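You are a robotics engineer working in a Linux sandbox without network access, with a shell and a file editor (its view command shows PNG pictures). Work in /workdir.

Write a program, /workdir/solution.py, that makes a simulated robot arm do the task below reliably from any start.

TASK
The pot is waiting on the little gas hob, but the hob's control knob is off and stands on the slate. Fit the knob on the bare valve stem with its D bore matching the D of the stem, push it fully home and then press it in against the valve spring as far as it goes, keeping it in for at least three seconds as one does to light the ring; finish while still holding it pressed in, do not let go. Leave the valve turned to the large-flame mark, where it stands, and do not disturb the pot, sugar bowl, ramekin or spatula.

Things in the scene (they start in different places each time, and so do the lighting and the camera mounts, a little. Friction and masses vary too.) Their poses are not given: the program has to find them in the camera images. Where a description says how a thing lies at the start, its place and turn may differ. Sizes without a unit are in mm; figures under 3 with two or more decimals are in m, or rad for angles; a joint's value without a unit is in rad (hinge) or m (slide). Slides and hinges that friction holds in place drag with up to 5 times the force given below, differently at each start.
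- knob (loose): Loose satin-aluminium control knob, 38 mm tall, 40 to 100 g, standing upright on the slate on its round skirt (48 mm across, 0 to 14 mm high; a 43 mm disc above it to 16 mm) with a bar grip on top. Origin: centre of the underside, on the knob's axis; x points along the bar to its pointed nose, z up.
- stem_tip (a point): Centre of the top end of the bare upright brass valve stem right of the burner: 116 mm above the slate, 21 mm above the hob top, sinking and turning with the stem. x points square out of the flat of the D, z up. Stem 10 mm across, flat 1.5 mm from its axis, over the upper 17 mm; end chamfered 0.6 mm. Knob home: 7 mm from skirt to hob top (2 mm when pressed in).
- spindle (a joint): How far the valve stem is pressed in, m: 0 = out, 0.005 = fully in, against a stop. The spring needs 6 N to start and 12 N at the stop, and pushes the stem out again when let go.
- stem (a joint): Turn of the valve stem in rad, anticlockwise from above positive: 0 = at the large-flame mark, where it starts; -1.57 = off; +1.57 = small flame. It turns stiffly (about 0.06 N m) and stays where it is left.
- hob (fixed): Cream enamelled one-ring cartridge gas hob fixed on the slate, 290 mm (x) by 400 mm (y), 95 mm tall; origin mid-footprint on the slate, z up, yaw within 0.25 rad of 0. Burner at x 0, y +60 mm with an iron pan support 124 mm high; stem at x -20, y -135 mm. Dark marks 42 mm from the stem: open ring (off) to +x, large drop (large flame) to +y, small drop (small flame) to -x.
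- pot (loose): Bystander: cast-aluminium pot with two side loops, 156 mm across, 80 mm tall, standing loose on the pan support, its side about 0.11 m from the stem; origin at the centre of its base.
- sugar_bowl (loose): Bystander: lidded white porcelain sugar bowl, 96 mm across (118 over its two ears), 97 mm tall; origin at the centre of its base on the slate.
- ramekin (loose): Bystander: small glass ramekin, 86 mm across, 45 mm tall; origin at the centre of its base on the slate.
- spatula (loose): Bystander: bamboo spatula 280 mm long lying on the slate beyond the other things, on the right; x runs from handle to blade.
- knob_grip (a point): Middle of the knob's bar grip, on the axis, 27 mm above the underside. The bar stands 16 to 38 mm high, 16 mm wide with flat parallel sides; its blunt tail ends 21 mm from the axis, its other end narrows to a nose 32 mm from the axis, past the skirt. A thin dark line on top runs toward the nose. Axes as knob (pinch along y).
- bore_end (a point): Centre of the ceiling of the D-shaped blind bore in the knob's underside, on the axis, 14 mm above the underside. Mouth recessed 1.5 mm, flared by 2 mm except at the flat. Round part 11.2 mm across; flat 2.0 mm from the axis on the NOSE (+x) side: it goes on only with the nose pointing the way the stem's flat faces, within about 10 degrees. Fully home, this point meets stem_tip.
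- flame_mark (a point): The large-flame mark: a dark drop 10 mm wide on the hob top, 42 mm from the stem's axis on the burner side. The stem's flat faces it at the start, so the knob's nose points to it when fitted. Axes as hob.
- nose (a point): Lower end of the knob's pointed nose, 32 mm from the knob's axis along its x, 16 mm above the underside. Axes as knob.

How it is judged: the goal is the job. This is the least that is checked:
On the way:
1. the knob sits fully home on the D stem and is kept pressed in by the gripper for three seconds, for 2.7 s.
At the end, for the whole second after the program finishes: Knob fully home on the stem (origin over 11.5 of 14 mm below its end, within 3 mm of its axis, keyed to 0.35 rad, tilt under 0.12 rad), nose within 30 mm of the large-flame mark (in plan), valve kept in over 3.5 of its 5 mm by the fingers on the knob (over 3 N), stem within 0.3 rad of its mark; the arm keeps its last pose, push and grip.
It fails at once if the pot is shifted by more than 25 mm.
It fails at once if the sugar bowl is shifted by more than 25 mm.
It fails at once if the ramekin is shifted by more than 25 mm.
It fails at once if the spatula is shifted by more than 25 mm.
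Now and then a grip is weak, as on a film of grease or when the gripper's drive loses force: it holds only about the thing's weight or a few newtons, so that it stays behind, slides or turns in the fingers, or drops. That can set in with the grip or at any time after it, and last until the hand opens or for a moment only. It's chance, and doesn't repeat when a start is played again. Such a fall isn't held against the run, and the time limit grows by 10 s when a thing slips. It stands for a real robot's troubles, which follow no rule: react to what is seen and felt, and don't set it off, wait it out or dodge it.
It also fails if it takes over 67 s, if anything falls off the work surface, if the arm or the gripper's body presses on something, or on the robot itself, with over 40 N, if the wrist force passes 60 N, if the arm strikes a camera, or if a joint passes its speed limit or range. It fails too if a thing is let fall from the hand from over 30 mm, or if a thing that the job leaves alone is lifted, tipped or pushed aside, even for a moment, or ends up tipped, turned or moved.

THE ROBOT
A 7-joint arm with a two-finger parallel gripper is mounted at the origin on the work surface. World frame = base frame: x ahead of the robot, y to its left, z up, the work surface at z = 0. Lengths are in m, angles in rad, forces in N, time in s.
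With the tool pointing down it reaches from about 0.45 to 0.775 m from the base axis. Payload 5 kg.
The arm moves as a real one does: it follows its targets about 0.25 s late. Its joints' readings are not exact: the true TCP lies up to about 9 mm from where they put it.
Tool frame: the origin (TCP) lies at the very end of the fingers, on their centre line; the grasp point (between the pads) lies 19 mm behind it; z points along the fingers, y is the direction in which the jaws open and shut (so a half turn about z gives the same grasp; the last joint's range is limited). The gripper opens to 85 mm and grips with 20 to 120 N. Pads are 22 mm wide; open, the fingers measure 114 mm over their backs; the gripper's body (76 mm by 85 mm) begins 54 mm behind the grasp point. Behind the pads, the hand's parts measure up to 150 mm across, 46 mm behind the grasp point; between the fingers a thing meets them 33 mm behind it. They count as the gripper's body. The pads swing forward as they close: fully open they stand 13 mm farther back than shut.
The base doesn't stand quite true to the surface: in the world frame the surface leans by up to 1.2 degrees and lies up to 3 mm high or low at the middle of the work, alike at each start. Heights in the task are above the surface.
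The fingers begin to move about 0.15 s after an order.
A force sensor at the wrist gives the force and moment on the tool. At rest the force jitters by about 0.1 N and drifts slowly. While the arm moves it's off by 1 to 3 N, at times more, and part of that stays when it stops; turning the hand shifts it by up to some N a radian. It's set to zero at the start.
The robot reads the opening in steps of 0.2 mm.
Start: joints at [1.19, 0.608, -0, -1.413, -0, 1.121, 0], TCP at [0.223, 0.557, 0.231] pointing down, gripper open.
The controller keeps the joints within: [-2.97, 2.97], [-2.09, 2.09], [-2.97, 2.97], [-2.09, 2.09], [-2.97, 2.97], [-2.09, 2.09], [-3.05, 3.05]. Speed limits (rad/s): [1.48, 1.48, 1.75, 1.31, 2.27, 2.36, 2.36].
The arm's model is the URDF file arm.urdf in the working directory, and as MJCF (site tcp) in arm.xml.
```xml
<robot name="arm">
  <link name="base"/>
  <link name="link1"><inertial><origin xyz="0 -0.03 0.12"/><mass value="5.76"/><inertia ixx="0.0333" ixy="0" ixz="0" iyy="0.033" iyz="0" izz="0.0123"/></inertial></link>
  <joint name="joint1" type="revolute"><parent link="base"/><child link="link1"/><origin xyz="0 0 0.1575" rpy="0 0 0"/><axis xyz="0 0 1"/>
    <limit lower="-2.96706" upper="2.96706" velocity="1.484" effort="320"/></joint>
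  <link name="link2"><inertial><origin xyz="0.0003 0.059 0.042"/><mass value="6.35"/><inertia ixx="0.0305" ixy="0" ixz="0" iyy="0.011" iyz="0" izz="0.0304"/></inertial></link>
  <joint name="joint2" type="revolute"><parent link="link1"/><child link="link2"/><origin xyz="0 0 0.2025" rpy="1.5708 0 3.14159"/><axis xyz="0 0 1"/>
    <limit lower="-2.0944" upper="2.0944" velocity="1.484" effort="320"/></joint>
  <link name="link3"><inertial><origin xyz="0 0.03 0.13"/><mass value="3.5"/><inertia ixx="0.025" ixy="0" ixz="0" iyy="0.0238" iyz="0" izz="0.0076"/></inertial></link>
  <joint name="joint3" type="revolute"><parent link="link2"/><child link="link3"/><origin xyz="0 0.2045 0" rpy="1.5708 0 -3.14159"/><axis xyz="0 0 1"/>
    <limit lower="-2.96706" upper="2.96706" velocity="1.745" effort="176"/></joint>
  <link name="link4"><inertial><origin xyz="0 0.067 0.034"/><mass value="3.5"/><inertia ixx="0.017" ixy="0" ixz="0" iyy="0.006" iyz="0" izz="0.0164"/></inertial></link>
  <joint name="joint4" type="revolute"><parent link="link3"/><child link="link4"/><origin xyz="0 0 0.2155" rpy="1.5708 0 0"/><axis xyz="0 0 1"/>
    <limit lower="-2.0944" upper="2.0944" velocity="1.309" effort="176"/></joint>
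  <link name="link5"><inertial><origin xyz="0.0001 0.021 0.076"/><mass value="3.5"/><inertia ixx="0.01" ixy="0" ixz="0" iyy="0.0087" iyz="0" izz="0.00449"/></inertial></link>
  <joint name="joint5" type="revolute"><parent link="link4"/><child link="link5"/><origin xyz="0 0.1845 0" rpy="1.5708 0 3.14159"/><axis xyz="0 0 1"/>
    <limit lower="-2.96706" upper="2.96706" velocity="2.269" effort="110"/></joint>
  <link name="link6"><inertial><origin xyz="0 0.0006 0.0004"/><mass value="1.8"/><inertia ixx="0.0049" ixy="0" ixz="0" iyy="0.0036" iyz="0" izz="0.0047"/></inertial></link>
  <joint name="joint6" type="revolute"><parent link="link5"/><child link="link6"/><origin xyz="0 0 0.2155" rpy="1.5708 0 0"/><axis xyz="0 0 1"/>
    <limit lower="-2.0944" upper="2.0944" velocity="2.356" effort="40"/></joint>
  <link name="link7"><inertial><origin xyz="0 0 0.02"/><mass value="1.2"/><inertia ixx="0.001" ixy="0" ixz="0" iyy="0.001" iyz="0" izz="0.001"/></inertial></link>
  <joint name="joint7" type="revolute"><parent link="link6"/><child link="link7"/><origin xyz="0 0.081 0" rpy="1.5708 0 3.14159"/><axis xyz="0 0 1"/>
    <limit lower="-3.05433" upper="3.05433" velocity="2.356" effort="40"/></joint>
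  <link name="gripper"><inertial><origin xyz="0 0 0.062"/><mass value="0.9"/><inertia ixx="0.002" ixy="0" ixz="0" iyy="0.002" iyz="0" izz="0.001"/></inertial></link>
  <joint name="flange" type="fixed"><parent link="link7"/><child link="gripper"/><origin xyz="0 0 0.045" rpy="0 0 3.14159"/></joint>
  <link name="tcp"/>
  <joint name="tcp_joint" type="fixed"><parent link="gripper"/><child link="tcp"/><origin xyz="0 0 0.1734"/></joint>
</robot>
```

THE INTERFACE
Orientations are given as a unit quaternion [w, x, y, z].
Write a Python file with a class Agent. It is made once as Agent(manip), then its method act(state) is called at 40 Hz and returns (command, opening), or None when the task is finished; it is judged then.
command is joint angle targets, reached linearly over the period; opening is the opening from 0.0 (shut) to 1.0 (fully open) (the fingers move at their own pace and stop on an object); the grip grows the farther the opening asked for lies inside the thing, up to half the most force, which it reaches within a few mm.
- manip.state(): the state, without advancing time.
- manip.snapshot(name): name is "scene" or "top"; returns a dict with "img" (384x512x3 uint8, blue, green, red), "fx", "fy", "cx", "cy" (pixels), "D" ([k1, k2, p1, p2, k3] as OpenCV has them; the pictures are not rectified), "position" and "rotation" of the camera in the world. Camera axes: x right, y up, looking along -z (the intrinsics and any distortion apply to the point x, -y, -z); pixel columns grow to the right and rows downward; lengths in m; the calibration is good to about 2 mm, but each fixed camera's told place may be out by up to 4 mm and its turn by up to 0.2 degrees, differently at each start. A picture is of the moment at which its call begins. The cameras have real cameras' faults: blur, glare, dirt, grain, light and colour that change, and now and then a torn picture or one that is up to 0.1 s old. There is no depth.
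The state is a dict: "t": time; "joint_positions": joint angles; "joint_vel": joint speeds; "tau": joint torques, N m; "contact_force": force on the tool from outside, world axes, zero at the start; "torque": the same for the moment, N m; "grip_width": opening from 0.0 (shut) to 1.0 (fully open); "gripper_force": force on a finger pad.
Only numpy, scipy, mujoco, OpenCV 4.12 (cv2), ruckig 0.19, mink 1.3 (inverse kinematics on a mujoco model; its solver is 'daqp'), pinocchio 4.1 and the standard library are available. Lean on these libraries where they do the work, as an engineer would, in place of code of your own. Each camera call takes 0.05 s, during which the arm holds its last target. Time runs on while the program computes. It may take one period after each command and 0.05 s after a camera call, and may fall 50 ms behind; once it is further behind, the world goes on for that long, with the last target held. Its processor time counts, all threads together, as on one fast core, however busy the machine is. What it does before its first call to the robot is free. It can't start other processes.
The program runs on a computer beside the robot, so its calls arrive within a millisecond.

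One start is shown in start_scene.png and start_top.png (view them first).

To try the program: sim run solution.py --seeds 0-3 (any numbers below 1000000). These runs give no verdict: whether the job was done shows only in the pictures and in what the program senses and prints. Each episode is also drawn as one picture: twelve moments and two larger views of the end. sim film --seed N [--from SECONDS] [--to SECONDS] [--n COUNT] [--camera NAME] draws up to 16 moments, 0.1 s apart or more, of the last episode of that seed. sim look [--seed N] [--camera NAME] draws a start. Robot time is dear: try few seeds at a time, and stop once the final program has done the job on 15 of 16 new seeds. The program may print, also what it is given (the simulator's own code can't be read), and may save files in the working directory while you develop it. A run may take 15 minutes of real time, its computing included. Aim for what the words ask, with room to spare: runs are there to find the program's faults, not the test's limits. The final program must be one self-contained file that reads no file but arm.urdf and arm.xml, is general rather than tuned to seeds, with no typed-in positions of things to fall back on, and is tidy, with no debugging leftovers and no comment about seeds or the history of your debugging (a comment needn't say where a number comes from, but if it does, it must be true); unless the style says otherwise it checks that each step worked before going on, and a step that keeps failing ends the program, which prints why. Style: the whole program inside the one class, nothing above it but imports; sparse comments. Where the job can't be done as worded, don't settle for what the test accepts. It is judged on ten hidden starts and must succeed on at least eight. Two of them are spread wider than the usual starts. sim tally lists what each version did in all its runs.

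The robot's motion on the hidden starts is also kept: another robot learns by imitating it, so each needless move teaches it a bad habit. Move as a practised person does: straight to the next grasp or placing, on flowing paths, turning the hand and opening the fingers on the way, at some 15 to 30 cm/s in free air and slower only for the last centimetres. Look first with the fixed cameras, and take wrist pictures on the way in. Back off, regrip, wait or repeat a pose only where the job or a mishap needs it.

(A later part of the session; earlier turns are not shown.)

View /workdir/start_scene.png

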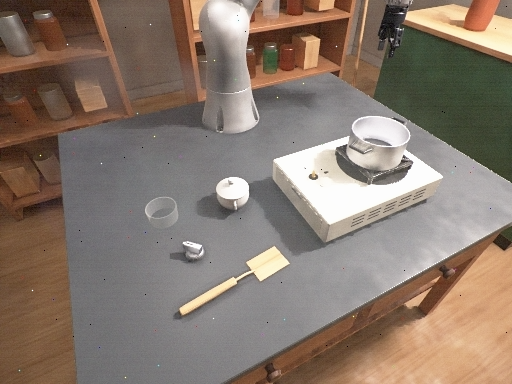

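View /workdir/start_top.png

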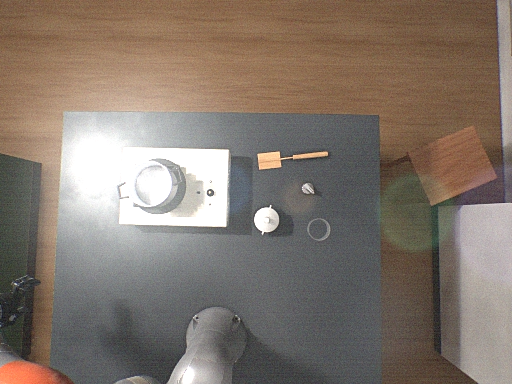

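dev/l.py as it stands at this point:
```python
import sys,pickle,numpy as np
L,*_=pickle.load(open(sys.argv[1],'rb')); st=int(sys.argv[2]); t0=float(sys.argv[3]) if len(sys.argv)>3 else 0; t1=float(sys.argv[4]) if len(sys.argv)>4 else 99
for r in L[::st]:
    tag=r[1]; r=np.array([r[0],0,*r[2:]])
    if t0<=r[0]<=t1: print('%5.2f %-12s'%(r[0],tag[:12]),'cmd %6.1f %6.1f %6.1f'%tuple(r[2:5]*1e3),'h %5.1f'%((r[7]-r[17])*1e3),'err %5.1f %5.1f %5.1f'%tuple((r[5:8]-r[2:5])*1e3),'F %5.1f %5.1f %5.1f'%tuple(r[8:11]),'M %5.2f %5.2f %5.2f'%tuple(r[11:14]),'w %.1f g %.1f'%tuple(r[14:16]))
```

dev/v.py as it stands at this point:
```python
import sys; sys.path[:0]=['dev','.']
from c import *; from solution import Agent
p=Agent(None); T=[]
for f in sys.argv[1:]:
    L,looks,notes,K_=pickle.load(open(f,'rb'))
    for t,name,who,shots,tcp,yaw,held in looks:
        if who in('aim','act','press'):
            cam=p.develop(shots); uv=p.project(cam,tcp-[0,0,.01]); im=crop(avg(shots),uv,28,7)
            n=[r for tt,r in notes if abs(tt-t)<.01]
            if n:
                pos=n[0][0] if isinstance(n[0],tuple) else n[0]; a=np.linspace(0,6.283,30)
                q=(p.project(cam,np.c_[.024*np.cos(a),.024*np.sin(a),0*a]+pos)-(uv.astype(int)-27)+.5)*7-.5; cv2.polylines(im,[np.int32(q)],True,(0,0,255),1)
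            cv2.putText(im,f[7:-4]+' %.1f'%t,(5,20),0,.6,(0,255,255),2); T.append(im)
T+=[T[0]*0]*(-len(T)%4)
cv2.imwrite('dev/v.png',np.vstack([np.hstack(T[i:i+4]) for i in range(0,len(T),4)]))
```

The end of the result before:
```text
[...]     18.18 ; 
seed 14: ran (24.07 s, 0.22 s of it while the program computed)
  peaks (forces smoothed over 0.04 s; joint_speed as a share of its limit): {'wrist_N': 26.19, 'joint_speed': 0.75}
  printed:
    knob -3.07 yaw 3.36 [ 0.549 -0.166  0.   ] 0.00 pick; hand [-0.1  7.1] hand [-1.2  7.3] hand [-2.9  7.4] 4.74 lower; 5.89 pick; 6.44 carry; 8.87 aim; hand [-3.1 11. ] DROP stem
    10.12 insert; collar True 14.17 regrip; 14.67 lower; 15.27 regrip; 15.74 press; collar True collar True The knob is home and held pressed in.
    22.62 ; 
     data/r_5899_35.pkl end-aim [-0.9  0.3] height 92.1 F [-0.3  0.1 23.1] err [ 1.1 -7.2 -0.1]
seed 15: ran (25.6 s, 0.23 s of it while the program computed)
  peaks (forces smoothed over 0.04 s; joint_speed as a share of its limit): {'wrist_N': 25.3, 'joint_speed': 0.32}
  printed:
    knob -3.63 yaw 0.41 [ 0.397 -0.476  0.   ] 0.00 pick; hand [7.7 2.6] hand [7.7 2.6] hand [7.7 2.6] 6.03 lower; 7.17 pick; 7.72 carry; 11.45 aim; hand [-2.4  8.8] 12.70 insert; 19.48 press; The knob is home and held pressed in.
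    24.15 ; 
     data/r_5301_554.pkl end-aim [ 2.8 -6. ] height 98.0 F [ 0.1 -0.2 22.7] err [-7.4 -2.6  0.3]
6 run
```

```bash
cd /workdir; python dev/l.py data/r_5171_632.pkl 8 17.5 24; echo; python dev/l.py data/r_5899_35.pkl 8 13.5 21; echo;  python dev/l.py data/r_5540_-52.pkl 3 10.2 12.4; python dev/v.py data/r_5171_632.pkl data/r_5899_35.pkl; ls -t pics | head -3; sim film --seed 10 --from 10.2 --to 12.4 --n 12
```

View /workdir/dev/v.png

```text
17.57 fit/insert   cmd  512.5   56.2  128.3 h 108.3 err  -1.0   0.6   0.2 F   0.5   0.9   4.9 M  0.07 -0.06  0.01 w 14.4 g 59.8
17.77 fit/insert   cmd  513.7   56.2  128.3 h 108.1 err  -1.7   0.4   0.0 F  -5.2   3.6   4.9 M  0.80  1.26  0.01 w 14.4 g 59.8
17.98 fit/insert   cmd  513.0   56.5  128.3 h 107.9 err  -0.6   0.0  -0.1 F  -9.6   4.2   5.0 M  0.95  2.31 -0.01 w 14.4 g 59.9
18.18 fit/insert   cmd  512.2   56.8  128.3 h 108.0 err   0.1  -0.1  -0.1 F  -7.7   3.2   5.1 M  0.68  1.82  0.00 w 14.4 g 59.9
18.38 fit/insert   cmd  512.6   56.7  128.3 h 108.1 err  -0.5   0.1  -0.0 F  -3.9   1.1   4.7 M  0.18  0.92  0.01 w 14.4 g 59.9
18.57 fit/insert   cmd  513.5   56.6  128.3 h 108.1 err  -1.4   0.2  -0.0 F  -6.1   1.1   5.0 M  0.22  1.44 -0.00 w 14.4 g 59.9
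18.77 fit/insert   cmd  512.7   56.7  128.3 h 107.9 err  -0.4   0.1  -0.1 F  -9.3   1.6   5.3 M  0.32  2.24  0.01 w 14.4 g 59.9
18.98 fit/insert   cmd  512.0   56.8  128.3 h 108.0 err   0.2   0.0  -0.1 F  -5.9   1.5   5.1 M  0.30  1.58  0.00 w 14.4 g 59.9
19.18 fit/insert   cmd  513.2   56.8  128.3 h 108.1 err  -1.1  -0.0   0.0 F  -3.7   1.1   5.0 M  0.15  0.92  0.01 w 14.4 g 59.9
19.38 fit/insert   cmd  513.3   57.0  128.3 h 108.0 err  -1.0  -0.1  -0.1 F  -8.3   0.3   5.0 M -0.03  2.07  0.02 w 14.4 g 59.9
19.73 fit/insert/r cmd  512.4   56.9  128.3 h 107.9 err  -0.1  -0.0  -0.1 F  -7.4  -0.4   5.2 M -0.22  1.88  0.02 w 14.4 g 59.9
19.93 fit/insert/r cmd  512.4   56.9  128.3 h 108.1 err   0.2   0.0  -0.0 F   0.1   0.6   0.4 M -0.03  0.02  0.02 w 35.2 g 0.0
20.12 fit/insert/r cmd  512.4   56.9  126.0 h 108.0 err   0.1  -0.0   2.2 F   0.3   0.4   0.2 M -0.03 -0.00  0.04 w 38.2 g 0.0
20.32 fit/insert/r cmd  512.4   56.9  122.2 h 106.2 err   0.0   0.0   4.2 F   0.3   0.6   0.4 M -0.02  0.01  0.02 w 38.2 g 0.0
20.52 fit/insert/r cmd  512.4   56.9  122.2 h 103.2 err  -0.0  -0.0   1.2 F   0.3   0.7   0.4 M -0.03  0.01  0.02 w 38.2 g 0.0
20.73 fit/insert/r cmd  512.4   56.9  122.2 h 102.3 err  -0.2   0.0   0.3 F  -3.3   1.3   3.7 M  0.19  0.90  0.03 w 14.6 g 62.8
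20.93 fit/press    cmd  512.3   56.9  121.3 h 101.9 err  -0.2   0.0   0.8 F  -1.8   1.5  -1.9 M  0.13  0.50  0.03 w 14.6 g 61.5
21.12 fit/press    cmd  512.1   57.0  120.1 h 101.4 err   0.0  -0.0   1.5 F  -3.1   0.8   5.3 M  0.03  0.79  0.02 w 14.6 g 62.5
21.32 fit/press    cmd  511.9   57.0  119.1 h 100.4 err   0.2  -0.0   1.5 F  -2.2   0.1   6.2 M -0.06  0.55  0.03 w 14.6 g 62.8
21.52 fit/press    cmd  511.8   57.0  118.2 h  99.4 err   0.2   0.0   1.4 F  -1.2  -0.1   7.4 M -0.11  0.35  0.03 w 14.6 g 63.0
21.73 fit/press    cmd  511.7   57.0  117.4 h  98.5 err   0.2   0.0   1.3 F  -0.8  -0.3   8.7 M -0.10  0.24  0.02 w 14.6 g 63.2
21.93 fit/press    cmd  511.7   57.0  116.5 h  97.7 err   0.2  -0.0   1.3 F  -0.3   0.4   8.1 M -0.09  0.20  0.01 w 14.6 g 63.1
22.12 fit/press    cmd  511.7   57.0  115.8 h  96.8 err   0.2   0.0   1.3 F  -0.6   0.5   8.7 M -0.06  0.22  0.04 w 14.6 g 63.2
22.32 fit/press    cmd  511.7   57.0  115.1 h  96.1 err   0.2   0.0   1.2 F  -1.1   0.1  10.0 M -0.07  0.27  0.01 w 14.6 g 63.4
22.52 fit/press    cmd  511.7   57.0  114.4 h  95.4 err   0.2   0.0   1.2 F  -0.9  -0.1  10.2 M -0.09  0.28  0.01 w 14.6 g 63.5
22.73 fit/press    cmd  511.7   57.0  113.7 h  94.6 err   0.2   0.0   1.2 F  -0.3   0.1   8.1 M -0.05  0.14  0.02 w 14.6 g 63.2
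22.93 fit/press    cmd  511.7   57.0  112.9 h  93.9 err   0.2   0.0   1.2 F  -0.3   0.4   9.3 M -0.06  0.15  0.01 w 14.6 g 63.3
23.12 fit/press    cmd  511.6   57.0  112.2 h  93.2 err   0.2   0.0   1.2 F  -0.8   0.2  10.5 M -0.04  0.20  0.00 w 14.6 g 63.4
23.32 fit/press    cmd  511.6   57.0  111.7 h  92.5 err   0.3   0.0   1.1 F  -1.8  -0.1  15.5 M -0.07  0.43  0.01 w 14.6 g 64.3
23.52 fit/press    cmd  511.3   56.9  111.7 h  92.3 err   0.6   0.1   0.8 F  -4.5  -0.3  27.8 M -0.14  1.05 -0.00 w 14.6 g 66.6
23.73 fit/press    cmd  510.9   56.9  111.9 h  92.3 err   0.9   0.1   0.6 F  -3.4  -0.0  28.5 M -0.09  0.74  0.00 w 14.6 g 66.8
23.93 fit/press    cmd  510.9   56.9  112.0 h  92.4 err   0.8   0.1   0.6 F   1.8   0.4  21.3 M  0.00  0.01  0.01 w 14.6 g 66.0

13.57 fit/insert   cmd  595.0  -10.4  135.7 h 115.9 err   0.3  -0.1  -0.0 F  -6.2  -3.1   6.8 M -0.83  1.47  0.06 w 12.5 g 59.0
13.77 fit/insert   cmd  595.3   -9.8  135.8 h 116.0 err  -0.4  -0.8   0.1 F  -4.3  -2.5   6.8 M -0.67  1.02  0.07 w 12.5 g 59.0
13.97 fit/insert   cmd  595.2   -9.0  135.8 h 116.0 err  -0.2  -1.2   0.1 F  -5.0  -4.0   6.9 M -1.00  1.24  0.05 w 12.5 g 59.0
14.17 fit/insert/r cmd  594.8   -9.7  135.8 h 116.1 err   0.0   0.0   0.1 F  -3.8  -4.9   6.7 M -1.36  1.16  0.05 w 12.5 g 58.9
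14.52 fit/insert/r cmd  594.8   -9.7  135.8 h 116.1 err  -0.0  -0.1   0.1 F  -0.6   0.6  -0.4 M  0.01  0.03  0.01 w 18.5 g 0.0
14.72 fit/insert/r cmd  594.8   -9.7  135.6 h 115.9 err  -0.0   0.1   0.2 F   0.5   0.4  -0.2 M  0.00  0.00  0.01 w 38.2 g 0.0
14.92 fit/insert/r cmd  594.8   -9.7  129.4 h 115.5 err   0.0   0.0   5.9 F  -0.0   0.6   0.5 M -0.01 -0.01 -0.00 w 38.2 g 0.0
15.12 fit/insert/r cmd  594.8   -9.7  122.4 h 111.0 err   0.0  -0.0   8.5 F   0.9   0.1   0.8 M  0.00 -0.02 -0.01 w 38.2 g 0.0
15.32 fit/insert/r cmd  594.8   -9.7  121.9 h 105.0 err  -0.0   0.0   3.0 F   0.3   0.6  -0.2 M -0.00 -0.01  0.01 w 38.2 g 0.0
15.52 fit/insert/r cmd  594.8   -9.7  121.9 h 102.6 err  -0.0   0.0   0.6 F   0.2   0.2   0.2 M -0.01 -0.02  0.02 w 32.4 g 0.0
15.72 fit/insert/r cmd  594.8   -9.7  121.9 h 102.1 err  -0.4  -0.1   0.1 F  -5.9  -1.7   5.4 M -0.36  1.31  0.03 w 14.6 g 60.8
15.92 fit/press    cmd  594.2   -9.9  120.9 h 102.0 err   0.1   0.0   0.9 F  -5.2  -1.4   5.4 M -0.33  1.21  0.02 w 14.6 g 60.8
16.12 fit/press    cmd  593.9  -10.0  119.9 h 101.4 err   0.3   0.0   1.3 F  -3.3  -0.9   6.1 M -0.24  0.73  0.03 w 14.6 g 60.9
16.32 fit/press    cmd  593.7  -10.1  119.0 h 100.6 err   0.3   0.1   1.4 F  -1.5   0.1   7.1 M  0.00  0.34 -0.01 w 14.6 g 60.9
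16.52 fit/press    cmd  593.7  -10.1  118.2 h  99.8 err   0.3   0.0   1.4 F  -0.6   0.5   7.9 M  0.09  0.15  0.02 w 14.6 g 61.0
16.72 fit/press    cmd  593.7  -10.1  117.5 h  99.0 err   0.3   0.0   1.3 F  -0.3   0.7   9.0 M  0.11  0.14  0.00 w 14.6 g 61.1
16.92 fit/press    cmd  593.7  -10.1  116.9 h  98.2 err   0.2   0.0   1.2 F  -0.7   0.3  10.4 M  0.12  0.17  0.01 w 14.6 g 61.2
17.12 fit/press    cmd  593.6  -10.1  116.6 h  97.8 err   0.4  -0.0   1.1 F  -2.5  -0.4  17.4 M -0.01  0.56  0.01 w 14.6 g 62.1
17.32 fit/press    cmd  593.4  -10.2  116.6 h  97.6 err   0.6  -0.0   0.8 F  -3.2  -1.1  21.5 M -0.06  0.68  0.03 w 14.6 g 62.7
17.52 fit/press    cmd  593.2  -10.3  116.6 h  97.5 err   0.8   0.0   0.8 F  -1.7  -0.4  22.0 M  0.11  0.39  0.03 w 14.6 g 62.6
17.87 fit/press    cmd  593.1  -10.4  116.1 h  96.9 err   0.1  -0.0   0.7 F  -2.3  -1.2   6.0 M -0.28  0.43 -0.00 w 15.5 g 19.0
18.07 fit/press    cmd  592.9  -10.5  115.2 h  96.5 err   0.2   0.0   1.2 F  -1.1  -0.5   6.5 M -0.18  0.29 -0.00 w 15.7 g 17.3
18.27 fit/press    cmd  592.9  -10.5  114.3 h  95.8 err   0.2  -0.0   1.4 F  -0.7  -0.2   7.1 M -0.07  0.17  0.01 w 15.7 g 17.4
18.47 fit/press    cmd  592.9  -10.5  113.5 h  95.0 err   0.2   0.0   1.4 F  -0.4  -0.2   8.0 M -0.03  0.18 -0.01 w 15.7 g 17.3
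18.67 fit/press    cmd  592.9  -10.5  112.7 h  94.2 err   0.2  -0.0   1.3 F  -0.6   0.2   9.1 M  0.01  0.18  0.00 w 15.7 g 17.3
18.87 fit/press    cmd  592.9  -10.5  112.1 h  93.4 err   0.3  -0.0   1.2 F  -1.0   0.3   9.8 M  0.01  0.22  0.01 w 15.7 g 17.3
19.07 fit/press    cmd  592.8  -10.5  111.5 h  92.8 err   0.3   0.0   1.2 F  -1.0   0.2  10.6 M  0.03  0.24  0.01 w 15.7 g 17.3
19.27 fit/press    cmd  592.8  -10.5  111.1 h  92.3 err   0.4  -0.0   1.1 F  -2.3   0.1  17.5 M  0.01  0.59  0.01 w 15.7 g 18.3
19.47 fit/press    cmd  592.5  -10.6  111.1 h  92.2 err   0.7   0.0   0.9 F  -3.8   0.3  23.6 M  0.02  0.80  0.03 w 15.9 g 17.9
19.67 fit/press    cmd  592.3  -10.6  111.1 h  92.1 err   0.8   0.0   0.9 F  -2.3   0.7  23.9 M  0.07  0.52  0.01 w 15.9 g 18.0
20.02 fit/press    cmd  592.2  -10.6  111.1 h  92.2 err   0.8   0.0   0.9 F   0.0   0.6  22.7 M  0.09 -0.01  0.01 w 15.9 g 17.4
20.22 fit/press    cmd  592.2  -10.6  111.1 h  92.1 err   0.8   0.0   0.9 F   0.4   0.5  22.5 M  0.10 -0.05  0.01 w 15.9 g 17.3
20.42 fit/press    cmd  592.2  -10.6  111.1 h  92.1 err   0.8  -0.0   0.9 F   0.3   0.6  22.3 M  0.09 -0.08  0.01 w 15.9 g 17.3
20.62 fit/press    cmd  592.2  -10.6  111.1 h  92.1 err   0.8  -0.0   0.9 F   0.5   0.6  22.5 M  0.10 -0.07  0.01 w 15.9 g 17.3
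20.82 fit/press    cmd  592.2  -10.6  111.1 h  92.1 err   0.8   0.0   0.9 F   0.4   0.8  22.6 M  0.09 -0.07  0.01 w 15.9 g 17.3

10.23 fit/carry/re cmd  605.2  -50.1  165.1 h 155.4 err -28.8 -42.4  10.5 F   0.2  -0.8   0.3 M  0.01  0.01 -0.02 w 14.4 g 59.5
10.31 fit/carry/re cmd  612.5  -39.6  159.2 h 153.0 err -27.7 -40.8  14.1 F   0.5  -0.5  -0.5 M -0.00  0.01 -0.02 w 14.4 g 59.5
10.38 fit/carry/re cmd  618.1  -31.6  152.0 h 149.9 err -24.9 -36.8  18.1 F   2.0  -0.3  -0.3 M  0.01 -0.01 -0.01 w 14.4 g 59.5
10.46 fit/carry/re cmd  621.4  -27.0  144.5 h 145.7 err -20.2 -30.1  21.3 F   2.3  -1.1  -0.9 M  0.02 -0.04 -0.03 w 14.4 g 59.5
10.53 fit/carry/re cmd  622.7  -25.2  138.4 h 140.3 err -14.5 -21.8  22.1 F   1.6  -0.3  -0.9 M  0.05 -0.03 -0.02 w 14.4 g 59.5
10.61 fit/carry/re cmd  622.9  -24.8  134.7 h 134.1 err  -9.3 -14.1  19.6 F   1.6   0.2  -0.8 M  0.06 -0.01 -0.00 w 14.4 g 59.5
10.68 fit/carry/re cmd  623.0  -24.8  133.3 h 128.0 err  -5.5  -8.4  14.8 F   0.6   0.1  -0.9 M  0.06 -0.03 -0.00 w 14.4 g 59.5
10.76 fit/carry/re cmd  623.0  -24.8  133.2 h 122.6 err  -3.2  -4.7   9.6 F   0.6  -0.2  -0.4 M  0.04  0.01 -0.04 w 14.4 g 59.5
10.83 fit/carry/re cmd  623.0  -24.8  133.2 h 118.6 err  -1.8  -2.6   5.6 F   0.6  -0.1  -0.7 M  0.01 -0.01 -0.03 w 16.5 g 0.0
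10.91 fit/carry/re cmd  623.0  -24.8  132.9 h 116.2 err  -1.0  -1.5   3.4 F   0.9   0.2  -0.1 M  0.03  0.01 -0.00 w 16.7 g 0.0
10.98 fit/carry/re cmd  623.0  -24.8  132.2 h 114.8 err  -0.5  -0.8   2.8 F   0.9   0.2  -0.0 M  0.02 -0.01 -0.03 w 16.7 g 0.0
11.06 fit/carry/re cmd  623.0  -24.8  131.4 h 113.8 err  -0.3  -0.4   2.6 F   0.6  -0.2  -0.1 M -0.01  0.00 -0.00 w 16.7 g 0.0
11.13 fit/carry/re cmd  623.0  -24.8  130.7 h 113.1 err  -0.2  -0.2   2.6 F   0.9  -0.1   0.4 M  0.01  0.01 -0.03 w 16.7 g 0.0
11.21 fit/carry/re cmd  623.0  -24.8  132.8 h 112.5 err  -0.4  -0.0  -0.1 F -12.8   2.4  21.9 M  0.39  2.82  0.00 w 7.1 g 10.8
11.28 fit/carry/re cmd  623.0  -24.8  132.8 h 112.3 err  -0.6   0.1  -0.3 F -11.1   1.3  22.3 M  0.28  2.63 -0.01 w 0.4 g 11.1
11.36 fit/carry/re cmd  623.0  -24.8  132.8 h 112.3 err  -0.1   0.0  -0.3 F   2.2  -1.1  11.2 M -0.11 -0.18 -0.01 w 2.4 g 5.8
11.43 fit/carry/re cmd  623.0  -24.8  132.8 h 112.5 err   0.2  -0.0  -0.1 F  -2.6   0.7   9.1 M  0.22  0.65 -0.02 w 13.3 g 4.8
11.51 fit/carry/re cmd  623.0  -24.8  132.8 h 113.0 err   0.1   0.2   0.4 F  -6.2   3.0  26.8 M  0.58  1.15 -0.01 w 24.5 g 12.6
11.58 fit/carry/re cmd  623.0  -24.8  132.6 h 113.3 err   0.5   0.2   0.9 F  -1.4   1.6  18.9 M  0.34  0.17 -0.00 w 35.7 g 8.5
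11.66 fit/carry/re cmd  623.0  -24.8  131.1 h 113.3 err   0.5   0.1   2.3 F  -0.7   1.4  17.4 M  0.30  0.03  0.01 w 38.2 g 8.0
11.73 fit/carry/re cmd  623.0  -24.8  128.4 h 113.2 err   0.6   0.1   5.0 F  -1.0   1.4  19.6 M  0.33  0.02  0.01 w 38.2 g 8.8
11.81 fit/carry/re cmd  623.0  -24.8  125.4 h 112.8 err   0.7   0.1   7.6 F  -1.8   2.3  29.1 M  0.44 -0.05  0.02 w 38.2 g 13.2
11.88 look_again/g cmd  624.0  -24.6  138.5 h 112.0 err   0.2   0.0  -6.3 F  -2.3   3.5  49.4 M  0.60 -0.38  0.05 w 38.2 g 22.6
11.96 look_again/g cmd  624.0  -24.6  140.9 h 111.7 err   0.9   0.1  -9.1 F  -0.4   3.4  48.7 M  0.53 -0.70  0.03 w 38.4 g 22.7
12.03 look_again/g cmd  623.9  -24.7  145.4 h 113.2 err   0.3   0.1 -12.1 F   0.3   1.0  10.6 M  0.16 -0.01 -0.03 w 38.2 g 5.1
12.11 look_again/g cmd  623.9  -25.0  152.7 h 115.6 err  -0.2   0.3 -17.0 F   0.9  -0.1  -0.6 M -0.01  0.03 -0.01 w 38.2 g 0.0
12.18 look_again/g cmd  623.8  -25.7  162.8 h 119.4 err  -0.0   1.0 -23.2 F   1.1  -0.5  -0.8 M -0.01  0.01 -0.03 w 38.2 g 0.0
12.26 look_again/g cmd  623.5  -27.4  175.6 h 124.6 err   0.2   2.5 -30.8 F   1.2  -0.3  -0.7 M -0.00 -0.00 -0.01 w 38.2 g 0.0
12.33 look_again/g cmd  623.1  -30.5  191.0 h 131.8 err   0.8   5.4 -39.0 F   1.1  -0.3  -1.0 M -0.00  0.01 -0.04 w 38.2 g 0.0
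film_55_15.png
film_55_14.png
film_55_13.png
picture: /workdir/pics/part_0_10.png
```

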